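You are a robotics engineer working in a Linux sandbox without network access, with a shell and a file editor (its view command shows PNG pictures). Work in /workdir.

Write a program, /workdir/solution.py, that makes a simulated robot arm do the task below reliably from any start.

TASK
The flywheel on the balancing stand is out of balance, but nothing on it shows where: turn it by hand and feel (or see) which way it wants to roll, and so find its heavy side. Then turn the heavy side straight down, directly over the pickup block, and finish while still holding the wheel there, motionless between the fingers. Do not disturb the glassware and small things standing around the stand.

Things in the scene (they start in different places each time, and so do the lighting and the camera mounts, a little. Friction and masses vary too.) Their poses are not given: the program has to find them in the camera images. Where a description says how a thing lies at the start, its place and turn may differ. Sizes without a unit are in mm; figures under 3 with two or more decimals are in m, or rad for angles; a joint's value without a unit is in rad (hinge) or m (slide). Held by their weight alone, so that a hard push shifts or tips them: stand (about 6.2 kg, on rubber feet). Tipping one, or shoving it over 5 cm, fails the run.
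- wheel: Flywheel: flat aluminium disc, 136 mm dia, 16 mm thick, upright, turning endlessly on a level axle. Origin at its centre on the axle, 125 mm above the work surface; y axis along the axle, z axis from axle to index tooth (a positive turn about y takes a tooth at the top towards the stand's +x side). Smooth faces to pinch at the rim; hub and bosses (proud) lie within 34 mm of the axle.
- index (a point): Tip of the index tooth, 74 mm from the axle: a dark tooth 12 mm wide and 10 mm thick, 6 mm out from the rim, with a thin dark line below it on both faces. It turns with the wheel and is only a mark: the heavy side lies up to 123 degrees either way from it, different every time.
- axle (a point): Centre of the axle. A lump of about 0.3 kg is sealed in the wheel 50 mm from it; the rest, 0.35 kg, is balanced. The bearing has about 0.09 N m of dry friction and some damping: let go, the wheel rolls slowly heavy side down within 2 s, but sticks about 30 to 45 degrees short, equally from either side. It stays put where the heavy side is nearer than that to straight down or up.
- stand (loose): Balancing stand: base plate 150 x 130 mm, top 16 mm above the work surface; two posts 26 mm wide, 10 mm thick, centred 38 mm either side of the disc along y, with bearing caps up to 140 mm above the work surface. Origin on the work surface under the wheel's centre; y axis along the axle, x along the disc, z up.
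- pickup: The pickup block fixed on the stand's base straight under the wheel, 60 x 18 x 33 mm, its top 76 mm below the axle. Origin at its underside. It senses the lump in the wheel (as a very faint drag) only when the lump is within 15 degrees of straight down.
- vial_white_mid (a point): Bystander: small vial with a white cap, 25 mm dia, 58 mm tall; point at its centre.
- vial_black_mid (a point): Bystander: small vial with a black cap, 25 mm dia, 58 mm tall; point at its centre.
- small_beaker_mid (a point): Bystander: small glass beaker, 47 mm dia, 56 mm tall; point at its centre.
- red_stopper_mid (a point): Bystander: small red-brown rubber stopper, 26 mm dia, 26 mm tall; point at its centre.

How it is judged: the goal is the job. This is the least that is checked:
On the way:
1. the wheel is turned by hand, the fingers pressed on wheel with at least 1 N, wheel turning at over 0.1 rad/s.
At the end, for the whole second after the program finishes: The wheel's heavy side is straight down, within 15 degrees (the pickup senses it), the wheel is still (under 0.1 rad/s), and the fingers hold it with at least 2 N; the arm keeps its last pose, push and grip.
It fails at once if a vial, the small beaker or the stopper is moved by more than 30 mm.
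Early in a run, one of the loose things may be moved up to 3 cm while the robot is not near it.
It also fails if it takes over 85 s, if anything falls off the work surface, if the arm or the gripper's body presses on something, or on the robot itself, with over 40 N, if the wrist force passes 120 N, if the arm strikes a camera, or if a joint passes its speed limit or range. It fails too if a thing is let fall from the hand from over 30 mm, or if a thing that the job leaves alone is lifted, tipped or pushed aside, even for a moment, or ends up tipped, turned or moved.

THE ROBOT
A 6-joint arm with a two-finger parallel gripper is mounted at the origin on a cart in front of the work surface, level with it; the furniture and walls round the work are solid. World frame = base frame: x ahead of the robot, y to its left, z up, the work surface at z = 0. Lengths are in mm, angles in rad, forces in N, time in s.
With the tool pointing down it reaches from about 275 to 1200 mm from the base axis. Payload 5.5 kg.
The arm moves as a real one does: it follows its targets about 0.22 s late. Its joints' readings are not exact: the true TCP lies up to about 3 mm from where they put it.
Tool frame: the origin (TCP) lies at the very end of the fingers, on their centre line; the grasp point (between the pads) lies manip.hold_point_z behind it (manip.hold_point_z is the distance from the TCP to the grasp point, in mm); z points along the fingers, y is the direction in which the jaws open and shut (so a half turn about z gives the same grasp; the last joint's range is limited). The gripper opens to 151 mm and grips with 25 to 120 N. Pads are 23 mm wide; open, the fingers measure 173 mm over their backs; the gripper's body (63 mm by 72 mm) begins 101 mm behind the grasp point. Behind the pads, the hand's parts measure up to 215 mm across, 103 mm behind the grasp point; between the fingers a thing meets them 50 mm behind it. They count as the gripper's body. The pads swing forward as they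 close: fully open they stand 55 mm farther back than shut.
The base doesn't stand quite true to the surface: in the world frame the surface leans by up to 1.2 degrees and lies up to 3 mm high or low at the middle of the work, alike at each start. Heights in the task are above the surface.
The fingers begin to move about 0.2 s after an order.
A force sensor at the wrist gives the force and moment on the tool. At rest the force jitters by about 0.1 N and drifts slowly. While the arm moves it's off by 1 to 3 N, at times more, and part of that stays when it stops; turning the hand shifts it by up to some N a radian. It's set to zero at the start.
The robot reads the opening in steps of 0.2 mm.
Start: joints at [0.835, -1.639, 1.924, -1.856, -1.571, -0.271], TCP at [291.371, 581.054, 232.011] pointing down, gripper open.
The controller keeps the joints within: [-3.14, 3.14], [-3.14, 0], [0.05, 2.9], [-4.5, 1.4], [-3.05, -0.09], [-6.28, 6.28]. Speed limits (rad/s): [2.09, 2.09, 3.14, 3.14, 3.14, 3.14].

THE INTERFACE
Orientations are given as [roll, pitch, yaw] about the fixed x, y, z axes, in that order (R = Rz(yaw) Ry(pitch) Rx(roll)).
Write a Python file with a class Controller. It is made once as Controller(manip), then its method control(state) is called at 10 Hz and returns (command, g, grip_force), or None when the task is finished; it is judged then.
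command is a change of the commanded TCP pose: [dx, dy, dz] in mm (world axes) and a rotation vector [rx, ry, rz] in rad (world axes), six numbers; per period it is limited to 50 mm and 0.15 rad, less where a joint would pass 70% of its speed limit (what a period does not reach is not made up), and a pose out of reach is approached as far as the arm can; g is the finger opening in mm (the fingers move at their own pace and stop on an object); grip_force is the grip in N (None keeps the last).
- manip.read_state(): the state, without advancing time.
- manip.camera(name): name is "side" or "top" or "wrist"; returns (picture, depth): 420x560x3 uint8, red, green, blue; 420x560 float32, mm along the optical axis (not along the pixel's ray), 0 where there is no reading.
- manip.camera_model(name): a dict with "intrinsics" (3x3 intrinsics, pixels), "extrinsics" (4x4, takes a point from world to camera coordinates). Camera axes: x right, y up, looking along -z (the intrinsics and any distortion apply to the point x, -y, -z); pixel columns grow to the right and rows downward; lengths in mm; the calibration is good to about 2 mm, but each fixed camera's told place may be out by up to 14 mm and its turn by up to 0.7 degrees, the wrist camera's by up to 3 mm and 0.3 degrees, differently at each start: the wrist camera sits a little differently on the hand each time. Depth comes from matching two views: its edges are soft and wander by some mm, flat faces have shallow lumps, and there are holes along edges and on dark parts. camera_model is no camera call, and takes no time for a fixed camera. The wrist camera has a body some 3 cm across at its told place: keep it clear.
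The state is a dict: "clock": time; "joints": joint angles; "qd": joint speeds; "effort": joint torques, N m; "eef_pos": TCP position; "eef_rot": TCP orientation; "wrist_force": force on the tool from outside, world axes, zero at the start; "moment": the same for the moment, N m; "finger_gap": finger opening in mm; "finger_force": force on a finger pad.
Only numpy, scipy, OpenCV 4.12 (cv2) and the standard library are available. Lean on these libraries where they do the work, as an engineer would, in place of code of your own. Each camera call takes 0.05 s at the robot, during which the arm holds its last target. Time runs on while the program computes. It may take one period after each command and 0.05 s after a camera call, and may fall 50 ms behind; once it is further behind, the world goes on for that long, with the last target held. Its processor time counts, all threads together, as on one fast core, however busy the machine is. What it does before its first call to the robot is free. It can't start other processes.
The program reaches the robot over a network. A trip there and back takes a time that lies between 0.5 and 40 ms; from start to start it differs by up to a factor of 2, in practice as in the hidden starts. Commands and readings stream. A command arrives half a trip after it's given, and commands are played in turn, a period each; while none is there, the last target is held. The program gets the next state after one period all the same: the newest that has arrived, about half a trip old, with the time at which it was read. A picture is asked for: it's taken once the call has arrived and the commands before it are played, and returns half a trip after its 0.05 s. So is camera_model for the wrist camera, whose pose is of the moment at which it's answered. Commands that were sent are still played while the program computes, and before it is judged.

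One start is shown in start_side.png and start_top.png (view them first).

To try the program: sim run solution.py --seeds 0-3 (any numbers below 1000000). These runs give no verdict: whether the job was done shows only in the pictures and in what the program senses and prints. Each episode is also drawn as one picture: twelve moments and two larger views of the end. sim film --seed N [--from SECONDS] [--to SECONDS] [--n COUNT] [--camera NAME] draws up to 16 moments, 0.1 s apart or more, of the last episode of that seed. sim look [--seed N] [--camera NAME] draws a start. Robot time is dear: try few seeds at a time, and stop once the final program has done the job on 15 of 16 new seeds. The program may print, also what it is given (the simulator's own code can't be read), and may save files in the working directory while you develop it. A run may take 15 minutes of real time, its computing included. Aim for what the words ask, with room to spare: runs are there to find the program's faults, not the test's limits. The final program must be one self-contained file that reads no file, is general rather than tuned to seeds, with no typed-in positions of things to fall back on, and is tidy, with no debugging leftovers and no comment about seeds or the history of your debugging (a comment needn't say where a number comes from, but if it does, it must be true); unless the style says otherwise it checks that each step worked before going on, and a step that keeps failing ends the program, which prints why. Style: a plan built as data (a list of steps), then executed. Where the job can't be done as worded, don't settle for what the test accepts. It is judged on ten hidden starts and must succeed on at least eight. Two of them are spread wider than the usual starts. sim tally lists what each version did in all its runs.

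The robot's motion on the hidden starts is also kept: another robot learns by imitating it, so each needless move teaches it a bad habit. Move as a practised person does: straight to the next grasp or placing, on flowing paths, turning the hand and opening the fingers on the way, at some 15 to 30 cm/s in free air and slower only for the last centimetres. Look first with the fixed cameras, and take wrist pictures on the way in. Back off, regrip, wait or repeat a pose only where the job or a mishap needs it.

View /workdir/start_side.png

View /workdir/start_top.png

```bash
cd /workdir; ls -la; sim --help; sim run --help; sim look --help; sim film --help; python3 -V; nproc
```

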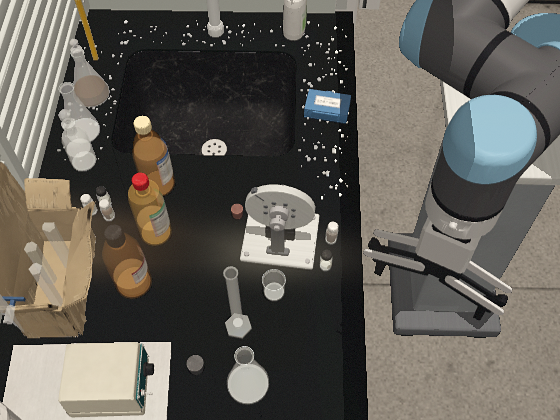

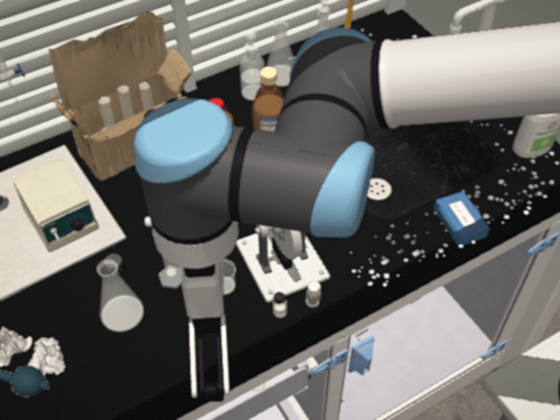

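```text
total 708
drwxr-xr-x  3 agent agent   4096 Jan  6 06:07 .
drwxr-xr-x 23 root  root    4096 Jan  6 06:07 ..
drwxr-xr-x  2 agent agent   4096 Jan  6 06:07 pics
-rw-r--r--  1 agent agent 384671 Jan  1  1970 start_side.png
-rw-r--r--  1 agent agent 324139 Jan  1  1970 start_top.png
usage: sim [-h] {run,look,film,tally} ...

positional arguments:
  {run,look,film,tally}

options:
  -h, --help            show this help message and exit
usage: sim run [-h] [--seeds SEEDS] [--film] program

positional arguments:
  program

options:
  -h, --help     show this help message and exit
  --seeds SEEDS
  --film
usage: sim look [-h] [--seed SEED] [--camera CAMERA]

options:
  -h, --help       show this help message and exit
  --seed SEED
  --camera CAMERA
usage: sim film [-h] [--seed SEED] [--from START] [--to STOP] [--n N]
                [--camera CAMERA]

options:
  -h, --help       show this help message and exit
  --seed SEED
  --from START
  --to STOP
  --n N
  --camera CAMERA
Python 3.13.15
4
```

```bash
cd /workdir; mkdir -p d; cat > dump.py <<'E'
import numpy as np, pickle, time, os
class Controller:
    def __init__(s, m):
        s.m=m
    def control(s, st):
        m=s.m
        print(st, m.hold_point_z, [a for a in dir(m) if not a.startswith('_')])
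        out={'st':st}
        for c in ['side','top','wrist']:
            out[c]=(m.camera(c), m.camera_model(c))
            print(c, out[c][1])
        n=len(os.listdir('d'))
        pickle.dump(out,open(f'd/s{n}.pkl','wb'))
        return None
E
sim run dump.py --seeds 0; ls d pics; sim tally; for s in 1 2 3; do sim look --seed $s; done
```

```text
seed 0: ran (1.47 s)
  peaks (forces smoothed over 0.04 s; joint_speed as a share of its limit): {'wrist_N': 0.06, 'joint_speed': 0.0}
  printed:
    {'clock': 0.0, 'joints': array([ 0.83499276, -1.63870381,  1.92421353, -1.85629736, -1.57080097,
           -0.27101861]), 'qd': array([ 6.28426173e-04, -1.20374871e-04, -3.17457994e-04, -9.48269303e-04,
           -2.50927141e-05, -5.19110537e-04]), 'effort': array([ 4.07783309e-01, -4.04111851e+01, -4.71436804e+01, -4.52799428e+00,
            4.88667006e-03,  2.72876641e-03]), 'eef_pos': array([291.36926042, 581.04528055, 232.00390504]), 'eef_rot': array([3.14159051e+00, 9.61438679e-06, 1.10601137e+00]), 'wrist_force': array([0., 0., 0.]), 'moment': array([-6.73817462e-05, -9.48082696e-04,  5.73505083e-04]), 'finger_force': 0.0, 'finger_gap': 150.72} 18.0 ['Unreachable', 'camera', 'camera_model', 'hold_point_z', 'read_state']
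    side {'intrinsics': array([[695.08164458,   0.        , 278.50981589],
           [  0.        , 695.08164458, 208.62986688],
           [  0.        ,   0.        ,   1.        ]]), 'extrinsics': array([[-9.95522340e-01, -9.41615717e-02, -8.29867697e-03,
             5.66094326e+02],
           [ 7.47601729e-02, -8.38034241e-01,  5.40471579e-01,
             1.76070445e+02],
           [-5.78462288e-02,  5.37431120e-01,  8.41321344e-01,
            -1.58507116e+03],
           [ 0.00000000e+00,  0.00000000e+00,  0.00000000e+00,
             1.00000000e+00]])}
    top {'intrinsics': array([[733.58487443,   0.        , 271.96137349],
           [  0.        , 733.58487443, 209.58188131],
           [  0.        ,   0.        ,   1.        ]]), 'extrinsics': array([[-4.74044002e-01, -8.80500265e-01,  1.25225374e-03,
             5.84796460e+02],
           [ 6.86150991e-01, -3.68518159e-01,  6.27209043e-01,
            -3.38257574e+02],
           [-5.51796250e-01,  2.98183920e-01,  7.78849953e-01,
            -1.22236448e+03],
           [ 0.00000000e+00,  0.00000000e+00,  0.00000000e+00,
             1.00000000e+00]])}
    wrist {'intrinsics': array([[400.36718535,   0.        , 276.00298485],
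           [  0.        , 400.36718535, 214.19617093],
           [  0.        ,   0.        ,   1.        ]]), 'extrinsics': array([[ 8.94080416e-01, -4.47905713e-01, -8.25785191e-04,
            -2.07783506e+01],
           [ 4.20646766e-01,  8.40298375e-01, -3.41986753e-01,
            -5.42394205e+02],
           [ 1.53871726e-01,  3.05416294e-01,  9.39704411e-01,
            -6.80670405e+02],
           [ 0.00000000e+00,  0.00000000e+00,  0.00000000e+00,
             1.00000000e+00]])}
1 run
d:
s0.pkl

pics:
version 1, dump.py: 1 runs, on seeds 0; peak wrist force 0 N, highest fall 0 mm, largest shift of a thing to be left alone 1 mm
The program as it stands hasn't run.
picture: /workdir/pics/look_1.png
picture: /workdir/pics/look_2.png
picture: /workdir/pics/look_3.png
```

View /workdir/pics/look_1.png

View /workdir/pics/look_2.png

View /workdir/pics/look_3.png

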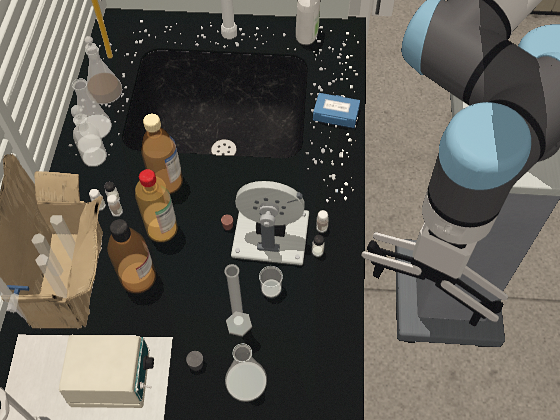

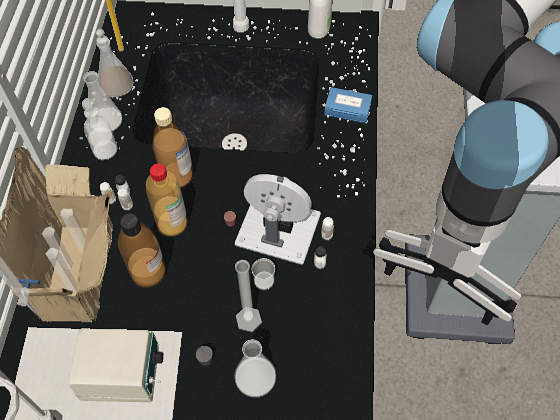

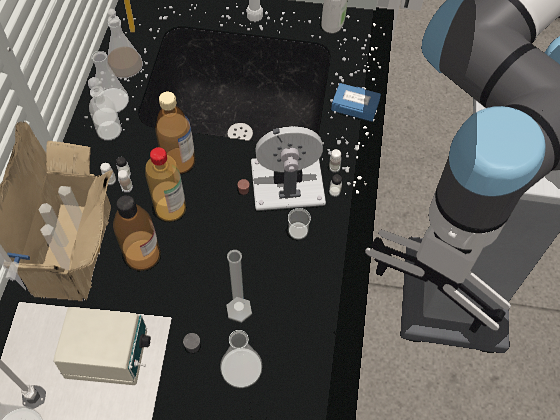

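```bash
cd /workdir; cat > v.py <<'E'
import pickle, numpy as np, cv2
from scipy.spatial.transform import Rotation as R
np.set_printoptions(precision=2,suppress=True)
def cloud(depth,mod):
    K=mod['intrinsics'];T=np.linalg.inv(mod['extrinsics'])
    v,u=np.indices(depth.shape)
    P=np.stack([(u-K[0,2])/K[0,0]*depth,-(v-K[1,2])/K[1,1]*depth,-depth],-1)
    return P@T[:3,:3].T+T[:3,3]
if __name__=='__main__':
  d=pickle.load(open('d/s0.pkl','rb'))
  rows=[]
  for c in ['side','top','wrist']:
    (im,de),mod=d[c]; print(c,np.linalg.inv(mod['extrinsics']))
    W=cloud(de,mod)
    z=cv2.applyColorMap(np.clip((W[...,2]+20)/240*255,0,255).astype('u1'),cv2.COLORMAP_TURBO); z[de==0]=0
    rows.append(np.hstack([im[...,::-1],z]))
  cv2.imwrite('pics/a.png',np.vstack(rows))
  (im,de),mod=d['side'];W=cloud(de,mod)
  print(W[200,280],W[205,265],W[255,280],W[290,330])
  a=rows[0]
  cv2.imwrite('pics/b.png',cv2.resize(np.hstack([a[170:310,210:350],a[170:310,770:910]]),None,fx=5,fy=5,interpolation=cv2.INTER_NEAREST))
  st=d['st'];Rt=R.from_euler('xyz',st['eef_rot']).as_matrix();T=np.linalg.inv(d['wrist'][1]['extrinsics'])
  print(Rt.T@(T[:3,3]-st['eef_pos']),Rt.T@T[:3,:3])
E
python3 v.py
```

View /workdir/pics/a.png

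View /workdir/pics/b.png

```text
side [[  -1.      0.07   -0.06  458.71]
 [  -0.09   -0.84    0.54 1052.72]
 [  -0.01    0.54    0.84 1243.09]
 [   0.      0.      0.      1.  ]]
top [[  -0.47    0.69   -0.55 -165.18]
 [  -0.88   -0.37    0.3   754.75]
 [   0.      0.63    0.78 1163.46]
 [   0.      0.      0.      1.  ]]
wrist [[  0.89   0.42   0.15 351.47]
 [ -0.45   0.84   0.31 654.35]
 [ -0.    -0.34   0.94 454.12]
 [  0.     0.     0.     1.  ]]
[533.74 326.75 137.48] [558.57 357.72 164.07] [527.8  396.54  47.94] [424.29 429.69 -20.57]
[  92.47   20.87 -222.12] [[ 0.    0.94  0.34]
 [ 1.   -0.    0.  ]
 [ 0.    0.34 -0.94]]
```

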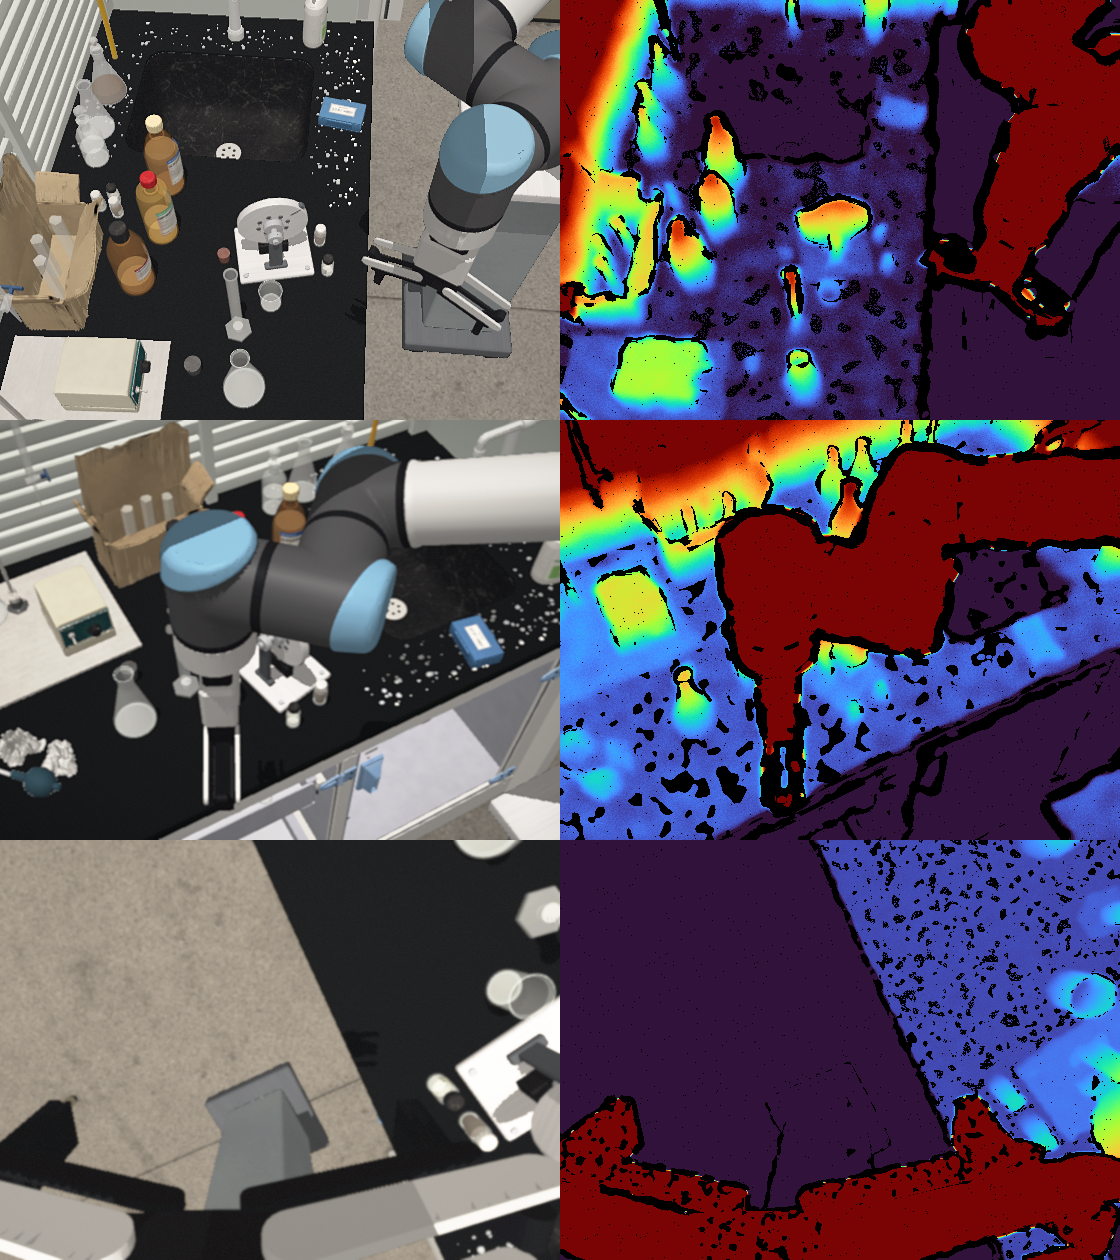

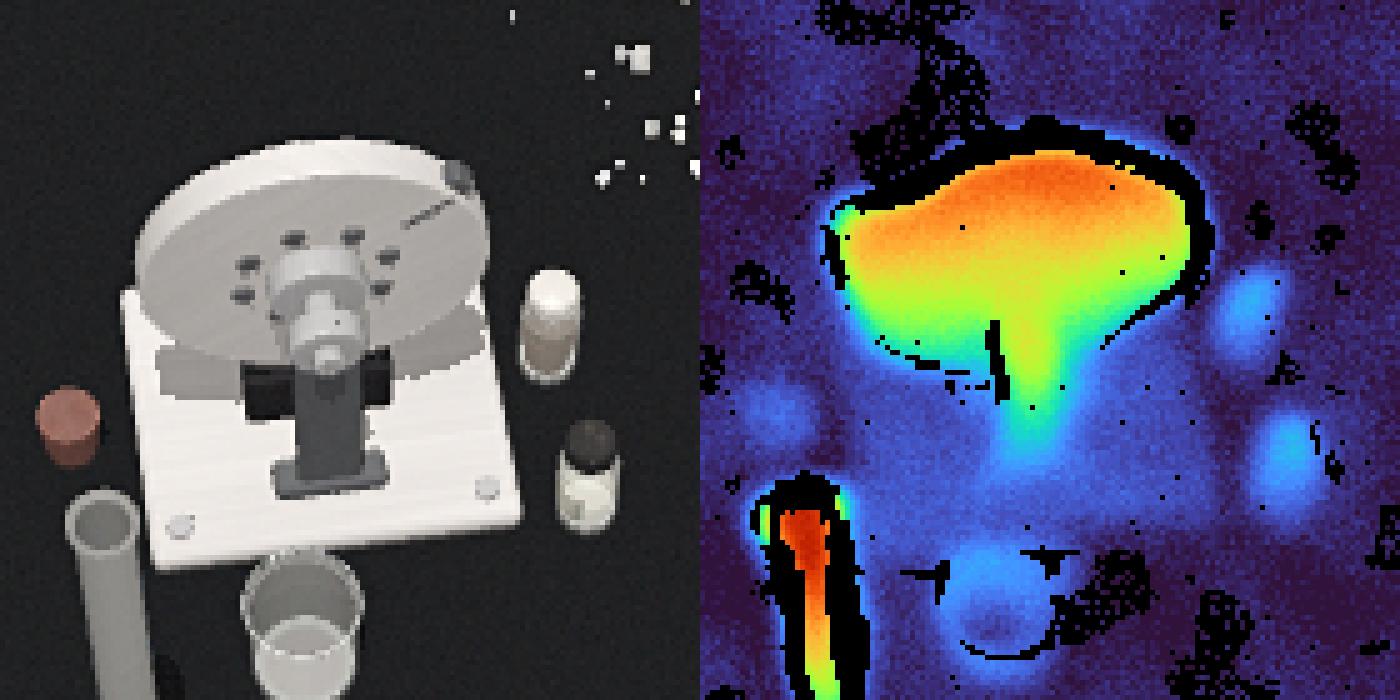

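```bash
cd /workdir; cat > kin.py <<'E'
import numpy as np
from scipy.spatial.transform import Rotation as R
from scipy.optimize import least_squares
np.set_printoptions(precision=2,suppress=True,linewidth=160)
d=[180.7,0,0,174.15,119.85,116.55];a=[0,-612.7,-571.55,0,0,0];al=[np.pi/2,0,0,np.pi/2,-np.pi/2,0]
def fk(q,L=0):
    T=np.diag([-1.,-1,1,1]);out=[]
    for i in range(6):
        c,s=np.cos(q[i]),np.sin(q[i]);ca,sa=np.cos(al[i]),np.sin(al[i])
        T=T@np.array([[c,-s*ca,s*sa,a[i]*c],[s,c*ca,-c*sa,a[i]*s],[0,sa,ca,d[i]],[0,0,0,1]]);out.append(T)
    return out
q0=np.array([0.835, -1.639, 1.924, -1.856, -1.571, -0.271])
if __name__=='__main__':
    for T in fk(q0):print(T[:3,3])
    print(T, R.from_euler('xyz',[np.pi,0,1.106]).as_matrix())
E
python3 kin.py
cat > dump.py <<'E'
import numpy as np, pickle, time, os
from scipy.spatial.transform import Rotation as R
class Controller:
    def __init__(s, m):
        s.m=m;s.k=0;s.out=[]
    def control(s, st):
        m=s.m;k=s.k;s.k+=1
        if k in (0,8,14,20,28):
            o={'st':m.read_state()}
            for c in ['wrist','side']: o[c]=(m.camera(c), m.camera_model(c))
            s.out.append(o)
        if k==28:
            n=len(os.listdir('d')); pickle.dump(s.out,open(f'd/a{n}.pkl','wb')); print(n,st['joints']); return None
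        if k<20: return np.r_[np.array([200,-240,100])/20,0,0,(np.pi-1.106)/20],50,25
        return np.zeros(6),50,25
E
sim run dump.py --seeds 1-4
```

```text
[  0.    0.  180.7]
[-28.03 -30.95 791.98]
[340.11 375.64 631.28]
[211.01 492.53 631.28]
[291.46 581.37 631.3 ]
[291.49 581.38 514.75]
[[  0.89  -0.45   0.   291.49]
 [ -0.45  -0.89   0.   581.38]
 [  0.    -0.    -1.   514.75]
 [  0.     0.     0.     1.  ]] [[ 0.45  0.89  0.  ]
 [ 0.89 -0.45 -0.  ]
 [ 0.    0.   -1.  ]]
seed 1: ran (4.7 s)
  peaks (forces smoothed over 0.04 s; joint_speed as a share of its limit): {'wrist_N': 1.19, 'joint_speed': 0.4}
  printed:
    1 [ 0.31159532 -1.76190863  1.85149024 -1.6603519  -1.57079587 -2.82986113]
seed 2: ran (4.69 s)
  peaks (forces smoothed over 0.04 s; joint_speed as a share of its limit): {'wrist_N': 1.18, 'joint_speed': 0.4}
  printed:
    4 [ 0.31159093 -1.76192967  1.85147955 -1.66036235 -1.57078653 -2.82986821]
seed 3: ran (4.65 s)
  peaks (forces smoothed over 0.04 s; joint_speed as a share of its limit): {'wrist_N': 1.18, 'joint_speed': 0.4}
  printed:
    2 [ 0.31158985 -1.76191511  1.85147488 -1.66036793 -1.57078268 -2.82986563]
seed 4: ran (4.72 s)
  peaks (forces smoothed over 0.04 s; joint_speed as a share of its limit): {'wrist_N': 1.19, 'joint_speed': 0.4}
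  printed:
    3 [ 0.31159355 -1.7619122   1.85148181 -1.66035846 -1.57077839 -2.82986466]
seed 1 drawn, picture: /workdir/pics/film_5_1.png
seed 2 drawn, picture: /workdir/pics/film_5_2.png
seed 3 drawn, picture: /workdir/pics/film_5_3.png
seed 4 drawn, picture: /workdir/pics/film_5_4.png
4 run
```

```bash
cd /workdir; cat > v2.py <<'E'
from v import *
rows=[]
for n in (1,2,3,4):
    o=pickle.load(open(f'd/a{n}.pkl','rb'))
    rows.append(np.hstack([cv2.resize(x['wrist'][0][0][...,::-1],None,fx=.7,fy=.7,interpolation=cv2.INTER_AREA) for x in o[1:]]))
cv2.imwrite('pics/a.png',np.vstack(rows))
rows=[]
for n in (1,2,3,4):
    o=pickle.load(open(f'd/a{n}.pkl','rb'))
    rows.append(np.hstack([cv2.resize(x['side'][0][0][110:290,200:380,::-1],None,fx=2,fy=2,interpolation=cv2.INTER_CUBIC) for x in (o[0],o[1],o[2],o[4])]))
cv2.imwrite('pics/b.png',np.vstack(rows))
o=pickle.load(open(f'd/a1.pkl','rb'))
(im,de),mod=o[-1]['wrist'];W=cloud(de,mod)
z=cv2.applyColorMap(np.clip((W[...,2]+20)/240*255,0,255).astype('u1'),cv2.COLORMAP_TURBO); z[de==0]=0
cv2.imwrite('pics/c.png',cv2.resize(np.hstack([im[...,::-1],z]),None,fx=1.5,fy=1.5))
E
python3 v2.py
```

View /workdir/pics/a.png

View /workdir/pics/b.png

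View /workdir/pics/c.png

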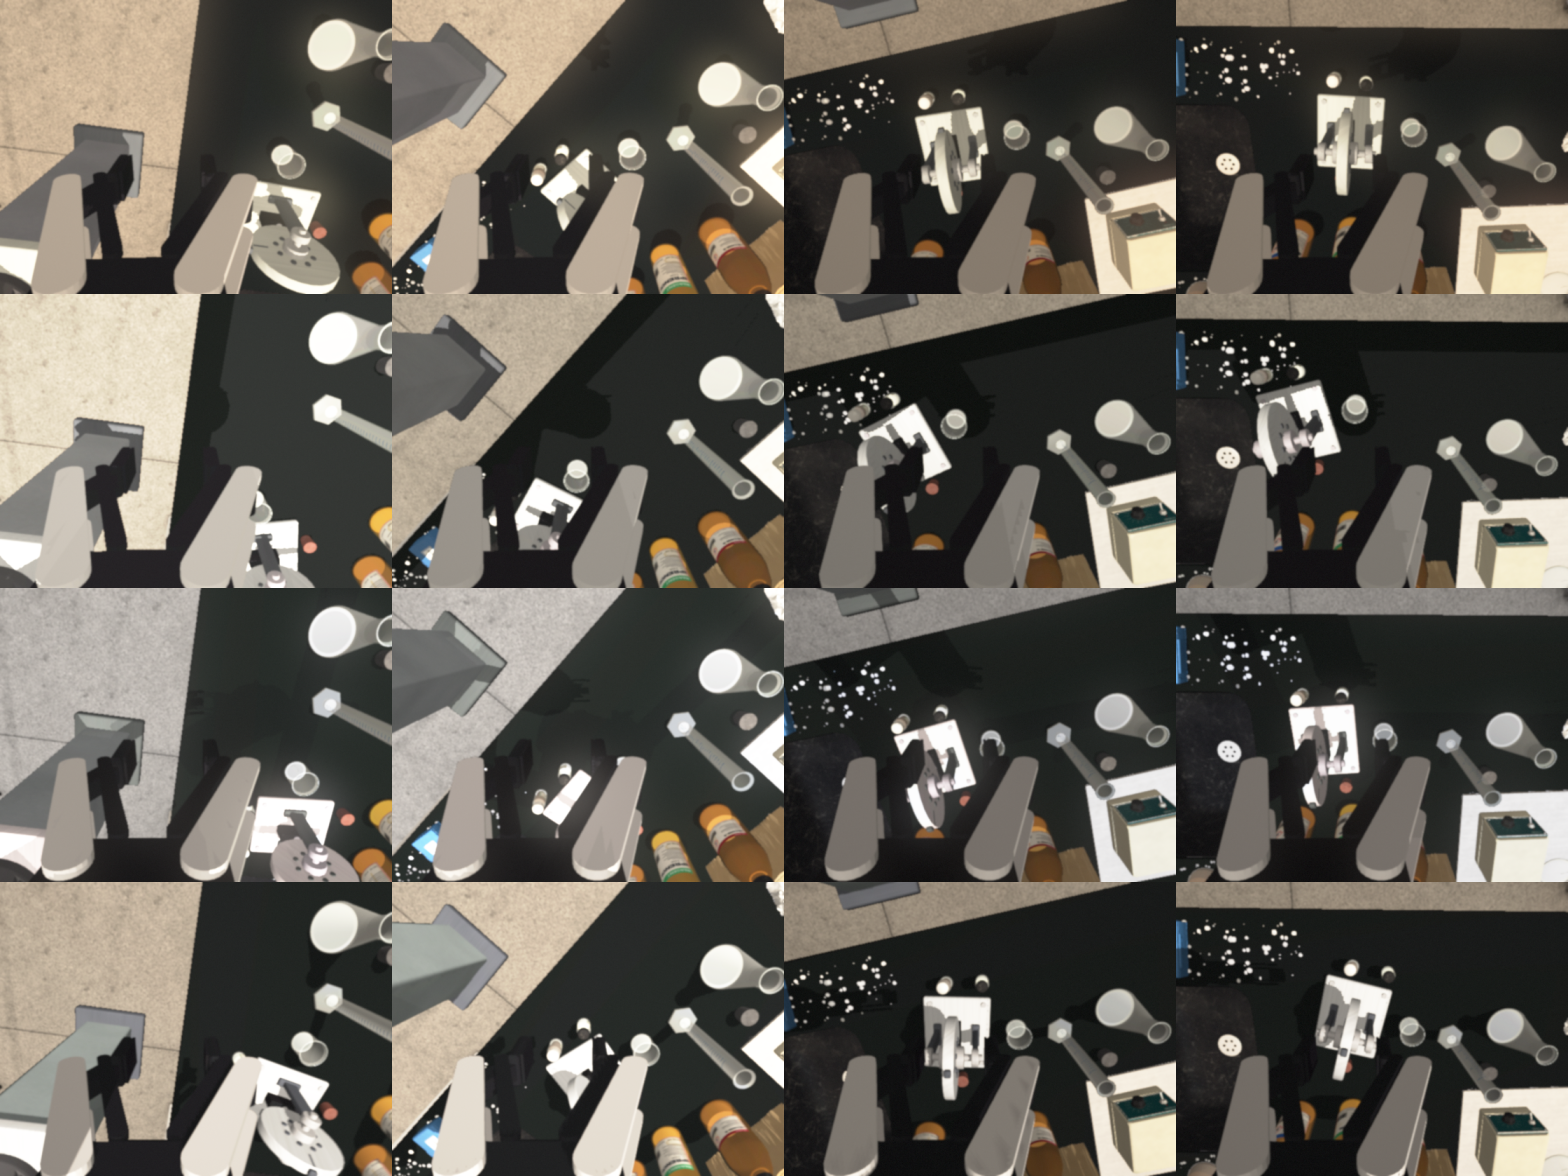

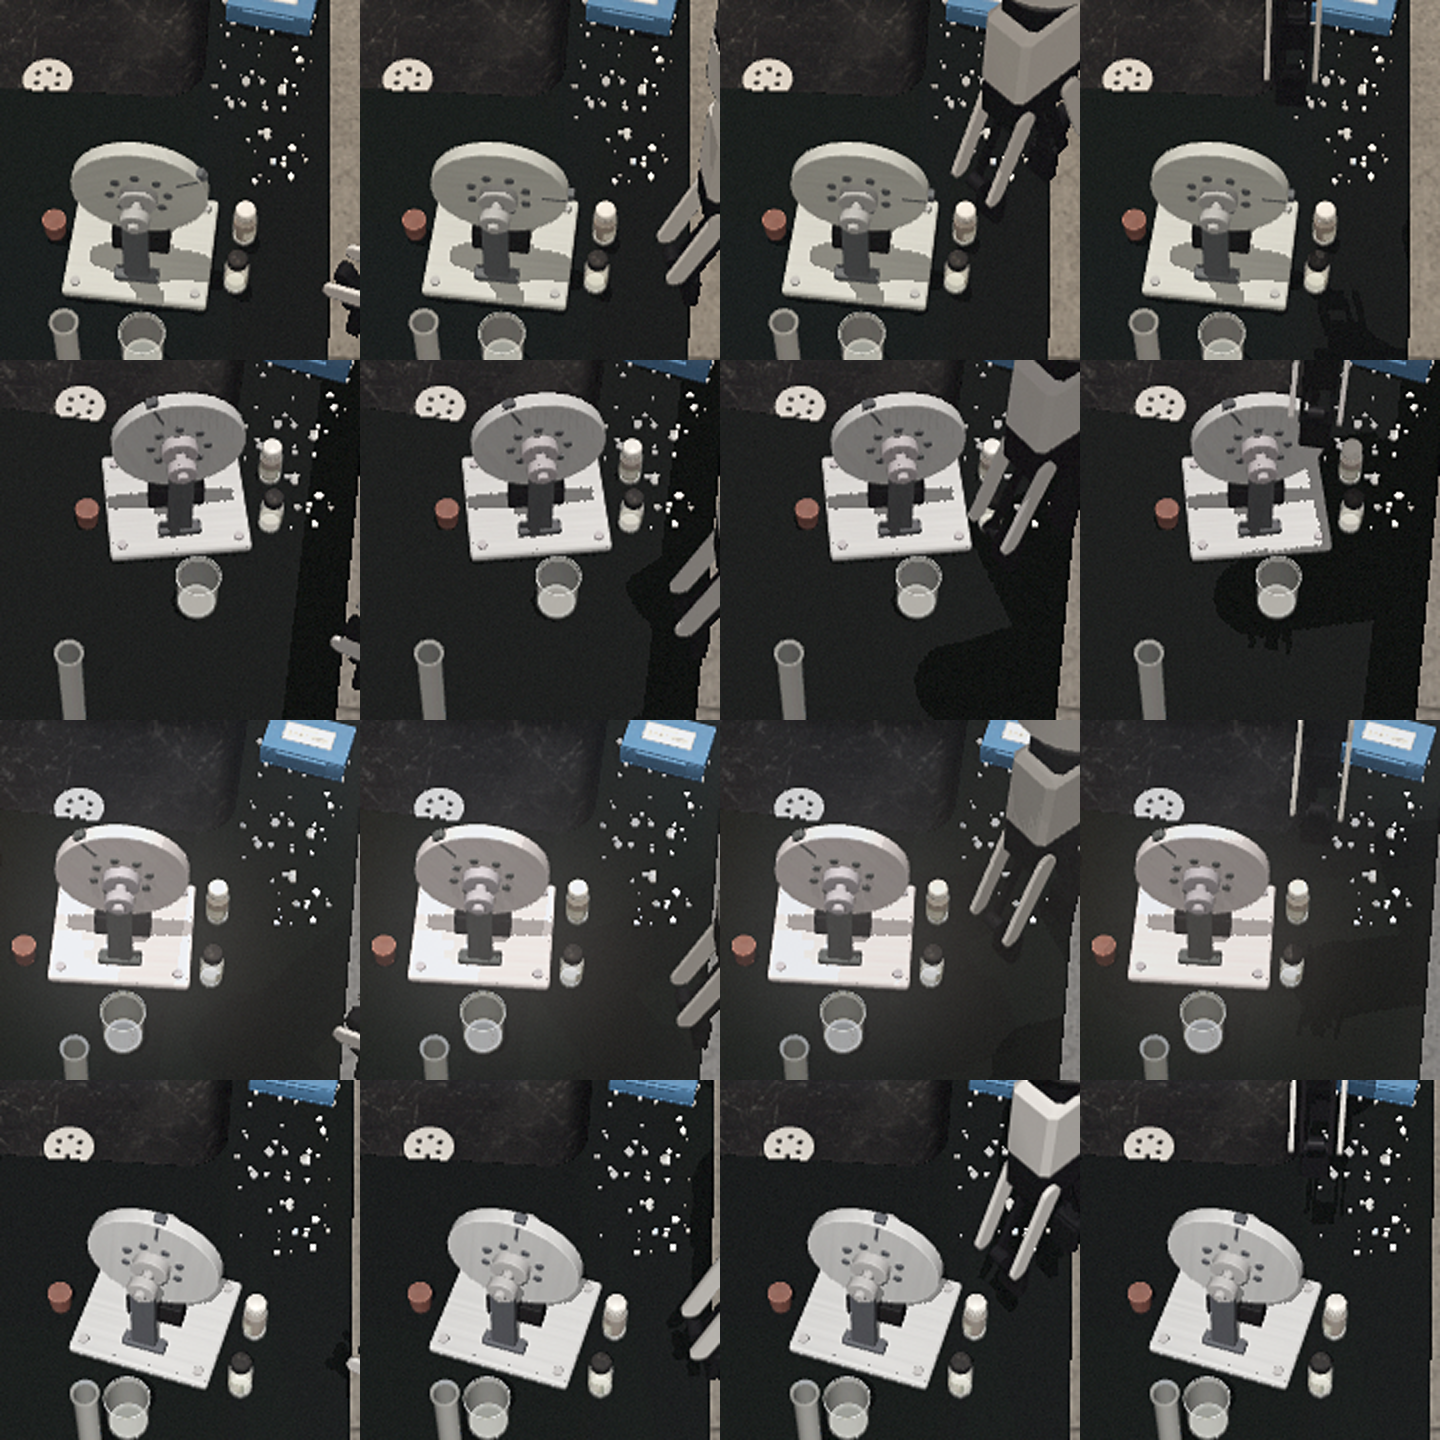

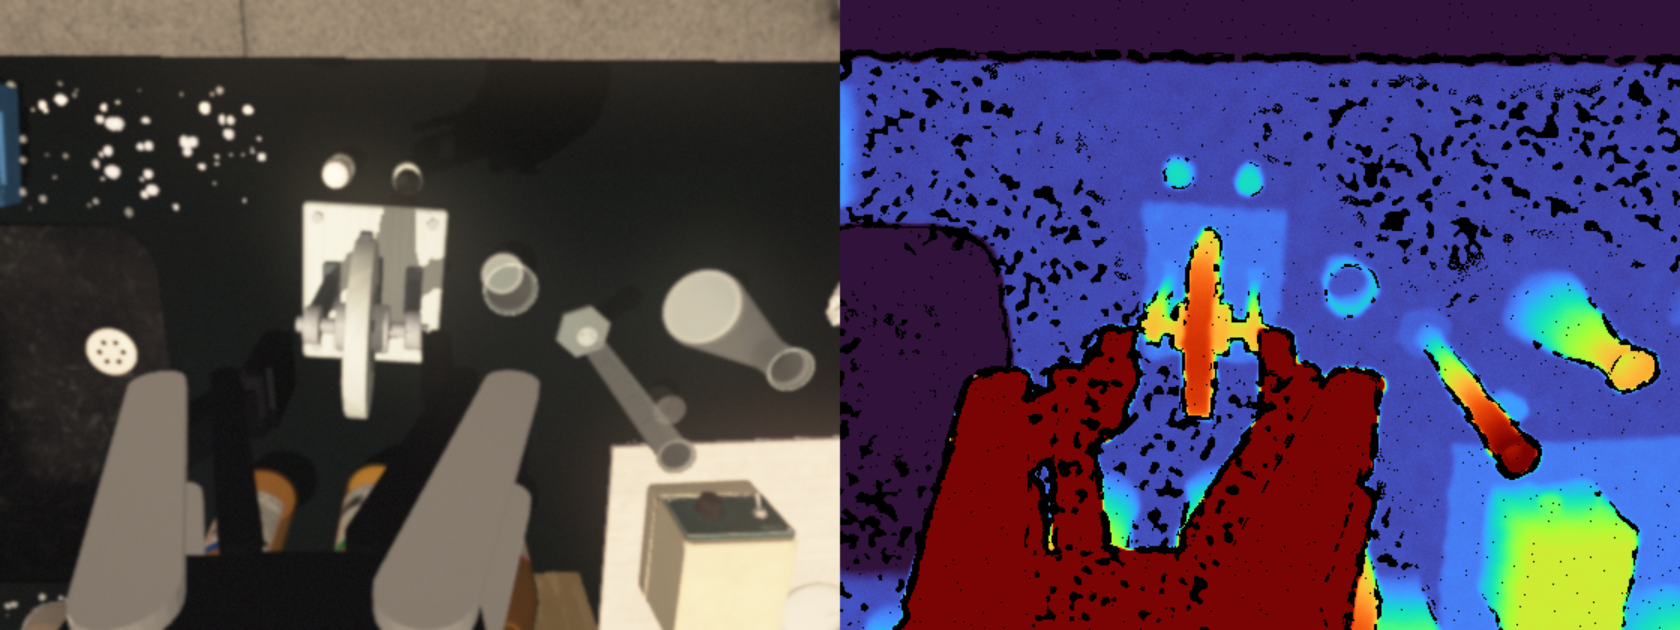

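```bash
cd /workdir; cat > k2.py <<'E'
from kin import *
from v import *
TOOL=np.eye(4);TOOL[:3,:3]=R.from_euler('z',-90,degrees=True).as_matrix();TOOL[2,3]=282.75
print(fk(q0)[-1]@TOOL)
def ik(p,Rm,q):
    def f(q):
        T=fk(q)[-1]@TOOL
        return np.r_[T[:3,3]-p,300*R.from_matrix(T[:3,:3]@Rm.T).as_rotvec()]
    r=least_squares(f,q);return r.x,r.cost
if __name__=='__main__':
  for c,yaw in [((540,340),0),((490,220),20),((490,220),-20),((500,380),25),((500,380),-25)]:
    print(c,yaw)
    for tl in ([0,25,50],[0,-30,-45,-55,-65]):
      q=np.array([0.31,-1.76,1.85,-1.66,-1.57,-2.83])
      for t in tl:
        F=R.from_euler('ZY',[yaw,t],degrees=True)
        p=np.r_[c,125]+F.apply([0,0,44]);Rm=(F*R.from_euler('y',np.pi)).as_matrix()
        q,e=ik(p,Rm,q)
        if t not in(25,-30):print(' ',t,q,round(e,2),[T[:3,3].round().tolist() for T in fk(q)[2:5]])
  from scipy import ndimage as N
  for n in (1,2,3,4):
    o=pickle.load(open(f'd/a{n}.pkl','rb'))
    for cam,i in (('side',0),('wrist',-1)):
      (im,de),mod=o[i][cam];W=cloud(de,mod)
      m=(de>250)&(W[...,2]>150)&(W[...,2]<300)&(W[...,0]>430)&(W[...,0]<860)
      L,k=N.label(m)
      for j in range(1,k+1):
        P=W[L==j]
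        if len(P)>60: top=P[P[:,2]>P[:,2].max()-15]; print(n,cam,len(P),top.mean(0),P[:,2].max().round())
E
python3 k2.py
```

```bash
cd /workdir; python3 -c "
from v import *
o=pickle.load(open('d/a1.pkl','rb'));o4=pickle.load(open('d/a3.pkl','rb'))
a=cv2.resize(o[1]['wrist'][0][0][240:420,340:520,::-1],None,fx=4,fy=4,interpolation=cv2.INTER_CUBIC)
b=cv2.resize(o[-1]['wrist'][0][0][110:290,160:340,::-1],None,fx=4,fy=4,interpolation=cv2.INTER_CUBIC)
cv2.imwrite('pics/a.png',np.hstack([a,b]))"
```

View /workdir/pics/a.png

```text
[[  0.45   0.89   0.   291.57]
 [  0.89  -0.45   0.   581.38]
 [  0.     0.    -1.   232.  ]
 [  0.     0.     0.     1.  ]]
(540, 340) 0
  0 [ 0.29 -1.62  2.03 -1.97 -1.57 -2.86] 0.0 [[474.0, 139.0, 568.0], [425.0, 306.0, 568.0], [540.0, 340.0, 568.0]]
  50 [ 0.18 -1.03  1.4  -1.07 -1.43 -3.02] 0.0 [[835.0, 155.0, 501.0], [803.0, 326.0, 501.0], [880.0, 340.0, 410.0]]
  0 [ 0.29 -1.62  2.03 -1.97 -1.57 -2.86] 0.0 [[474.0, 139.0, 568.0], [425.0, 306.0, 568.0], [540.0, 340.0, 568.0]]
  -45 [ 0.54 -1.74  2.58 -3.11 -1.94 -2.74] 0.0 [[239.0, 144.0, 361.0], [149.0, 293.0, 361.0], [227.0, 340.0, 438.0]]
  -55 [ 0.62 -1.58  2.66 -3.51 -2.07 -2.75] 0.0 [[214.0, 153.0, 288.0], [113.0, 295.0, 288.0], [177.0, 340.0, 379.0]]
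  -65 [ 0.69 -1.31  2.7  -3.99 -2.19 -2.81] 0.0 [[201.0, 166.0, 210.0], [90.0, 301.0, 210.0], [138.0, 340.0, 312.0]]
(490, 220) 20
  0 [ 0.09 -1.81  2.18 -1.94 -1.57 -3.4 ] 0.0 [[387.0, 36.0, 568.0], [371.0, 209.0, 568.0], [490.0, 220.0, 568.0]]
  50 [ 0.19 -1.13  1.56 -1.13 -1.69 -3.24] 0.0 [[766.0, 150.0, 501.0], [733.0, 321.0, 501.0], [809.0, 336.0, 410.0]]
  0 [ 0.09 -1.81  2.18 -1.94 -1.57 -3.4 ] 0.0 [[387.0, 36.0, 568.0], [371.0, 209.0, 568.0], [490.0, 220.0, 568.0]]
  -45 [-0.36 -2.52  2.82 -2.53 -1.09 -3.69] 0.0 [[45.0, -17.0, 366.0], [106.0, 146.0, 366.0], [195.0, 113.0, 438.0]]
  -55 [-0.82 -3.23  2.88 -1.73 -0.72 -4.08] 0.0 [[-50.0, 54.0, 321.0], [77.0, 172.0, 321.0], [149.0, 96.0, 379.0]]
  -65 [-0.85 -3.61  2.95 -1.57 -0.62 -3.97] 397.45 [[-62.0, 72.0, 254.0], [69.0, 186.0, 254.0], [131.0, 114.0, 327.0]]
(490, 220) -20
  0 [ 0.09 -1.81  2.18 -1.94 -1.57 -2.7 ] 0.0 [[387.0, 36.0, 568.0], [371.0, 209.0, 568.0], [490.0, 220.0, 568.0]]
  50 [-0.09 -1.22  1.69 -1.18 -1.37 -2.97] 0.0 [[716.0, -63.0, 500.0], [731.0, 111.0, 500.0], [809.0, 104.0, 410.0]]
  0 [ 0.09 -1.81  2.18 -1.94 -1.57 -2.7 ] 0.0 [[387.0, 36.0, 568.0], [371.0, 209.0, 568.0], [490.0, 220.0, 568.0]]
  -45 [ 0.56 -1.87  2.62 -2.88 -2.16 -2.41] 0.0 [[201.0, 125.0, 376.0], [109.0, 273.0, 376.0], [195.0, 327.0, 438.0]]
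  -55 [ 0.68 -1.69  2.69 -3.21 -2.35 -2.38] 0.0 [[183.0, 148.0, 308.0], [74.0, 284.0, 308.0], [149.0, 344.0, 379.0]]
  -65 [ 0.78 -1.41  2.72 -3.63 -2.53 -2.41] 0.0 [[172.0, 171.0, 232.0], [50.0, 295.0, 232.0], [112.0, 357.0, 312.0]]
(500, 380) 25
  0 [ 0.37 -1.64  2.04 -1.97 -1.57 -3.21] 0.0 [[451.0, 174.0, 568.0], [388.0, 337.0, 568.0], [500.0, 380.0, 568.0]]
  50 [ 0.39 -1.    1.34 -1.04 -1.6  -3.17] 0.0 [[803.0, 333.0, 502.0], [737.0, 494.0, 502.0], [808.0, 524.0, 410.0]]
  0 [ 0.37 -1.64  2.04 -1.97 -1.57 -3.21] 0.0 [[451.0, 174.0, 568.0], [388.0, 337.0, 568.0], [500.0, 380.0, 568.0]]
  -45 [ 0.29 -1.93  2.7  -3.13 -1.47 -3.24] 0.0 [[185.0, 56.0, 354.0], [134.0, 223.0, 354.0], [216.0, 248.0, 438.0]]
  -55 [ 0.26 -1.77  2.84 -3.59 -1.43 -3.24] 0.0 [[149.0, 40.0, 282.0], [104.0, 208.0, 282.0], [171.0, 227.0, 379.0]]
  -65 [ 0.23 -1.33  2.93 -4.3  -1.38 -3.23] 0.0 [[125.0, 29.0, 204.0], [86.0, 199.0, 204.0], [136.0, 210.0, 312.0]]
(500, 380) -25
  0 [ 0.37 -1.64  2.04 -1.97 -1.57 -2.34] 0.0 [[451.0, 174.0, 568.0], [388.0, 337.0, 568.0], [500.0, 380.0, 568.0]]
  50 [ 0.08 -1.19  1.65 -1.23 -1.19 -2.79] 0.0 [[738.0, 56.0, 496.0], [725.0, 230.0, 496.0], [808.0, 236.0, 410.0]]
  0 [ 0.37 -1.64  2.04 -1.97 -1.57 -2.34] 0.0 [[451.0, 174.0, 568.0], [388.0, 337.0, 568.0], [500.0, 380.0, 568.0]]
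  -45 [ 0.85 -1.58  2.33 -2.58 -2.32 -1.96] 0.0 [[271.0, 311.0, 406.0], [140.0, 425.0, 406.0], [216.0, 512.0, 438.0]]
  -55 [ 0.94 -1.48  2.37 -2.72 -2.51 -1.89] 0.0 [[244.0, 338.0, 348.0], [103.0, 440.0, 348.0], [171.0, 533.0, 379.0]]
  -65 [ 1.02 -1.35  2.39 -2.87 -2.69 -1.85] 0.0 [[223.0, 359.0, 283.0], [75.0, 451.0, 283.0], [136.0, 550.0, 312.0]]
1 side 399 [793.88 194.91 206.74] 215.0
1 side 459 [781.17 319.2  191.9 ] 201.0
1 side 638 [562.73 315.97 178.45] 188.0
1 side 524 [813.54 436.33 197.02] 205.0
1 side 136 [602.55 515.59 200.47] 209.0
1 wrist 1817 [555.46 323.78 187.03] 194.0
1 wrist 1157 [609.51 528.91 218.96] 227.0
1 wrist 311 [648.72 415.97 297.72] 300.0
2 side 526 [799.52 199.24 216.45] 224.0
2 side 791 [559.33 223.71 182.89] 192.0
2 side 647 [789.64 321.68 201.03] 209.0
2 side 680 [817.46 441.04 205.08] 214.0
2 side 102 [606.42 526.58 202.78] 211.0
2 wrist 2344 [509.37 286.87 298.96] 299.0
2 wrist 1217 [608.01 529.55 221.36] 229.0
2 wrist 225 [682.67 420.64 288.67] 293.0
3 side 235 [795.9  198.97 191.08] 200.0
3 side 336 [605.24 267.73 165.66] 176.0
3 side 201 [787.29 324.61 179.19] 188.0
3 side 381 [817.44 439.68 187.86] 196.0
3 side 188 [605.02 514.87 188.82] 196.0
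3 wrist 61 [512.49 288.7  244.06] 246.0
3 wrist 807 [528.43 304.11 269.53] 276.0
3 wrist 1189 [606.58 529.31 218.74] 227.0
3 wrist 267 [782.47 440.54 192.58] 200.0
4 side 585 [811.99 228.08 213.69] 222.0
4 side 639 [799.74 346.46 199.93] 208.0
4 side 746 [578.11 349.74 184.57] 195.0
4 side 772 [831.07 462.52 205.46] 213.0
4 side 202 [617.54 542.52 202.94] 211.0
4 wrist 1392 [562.3  325.79 188.38] 198.0
4 wrist 1085 [610.61 531.93 217.21] 225.0
4 wrist 185 [770.05 441.78 200.28] 209.0
```

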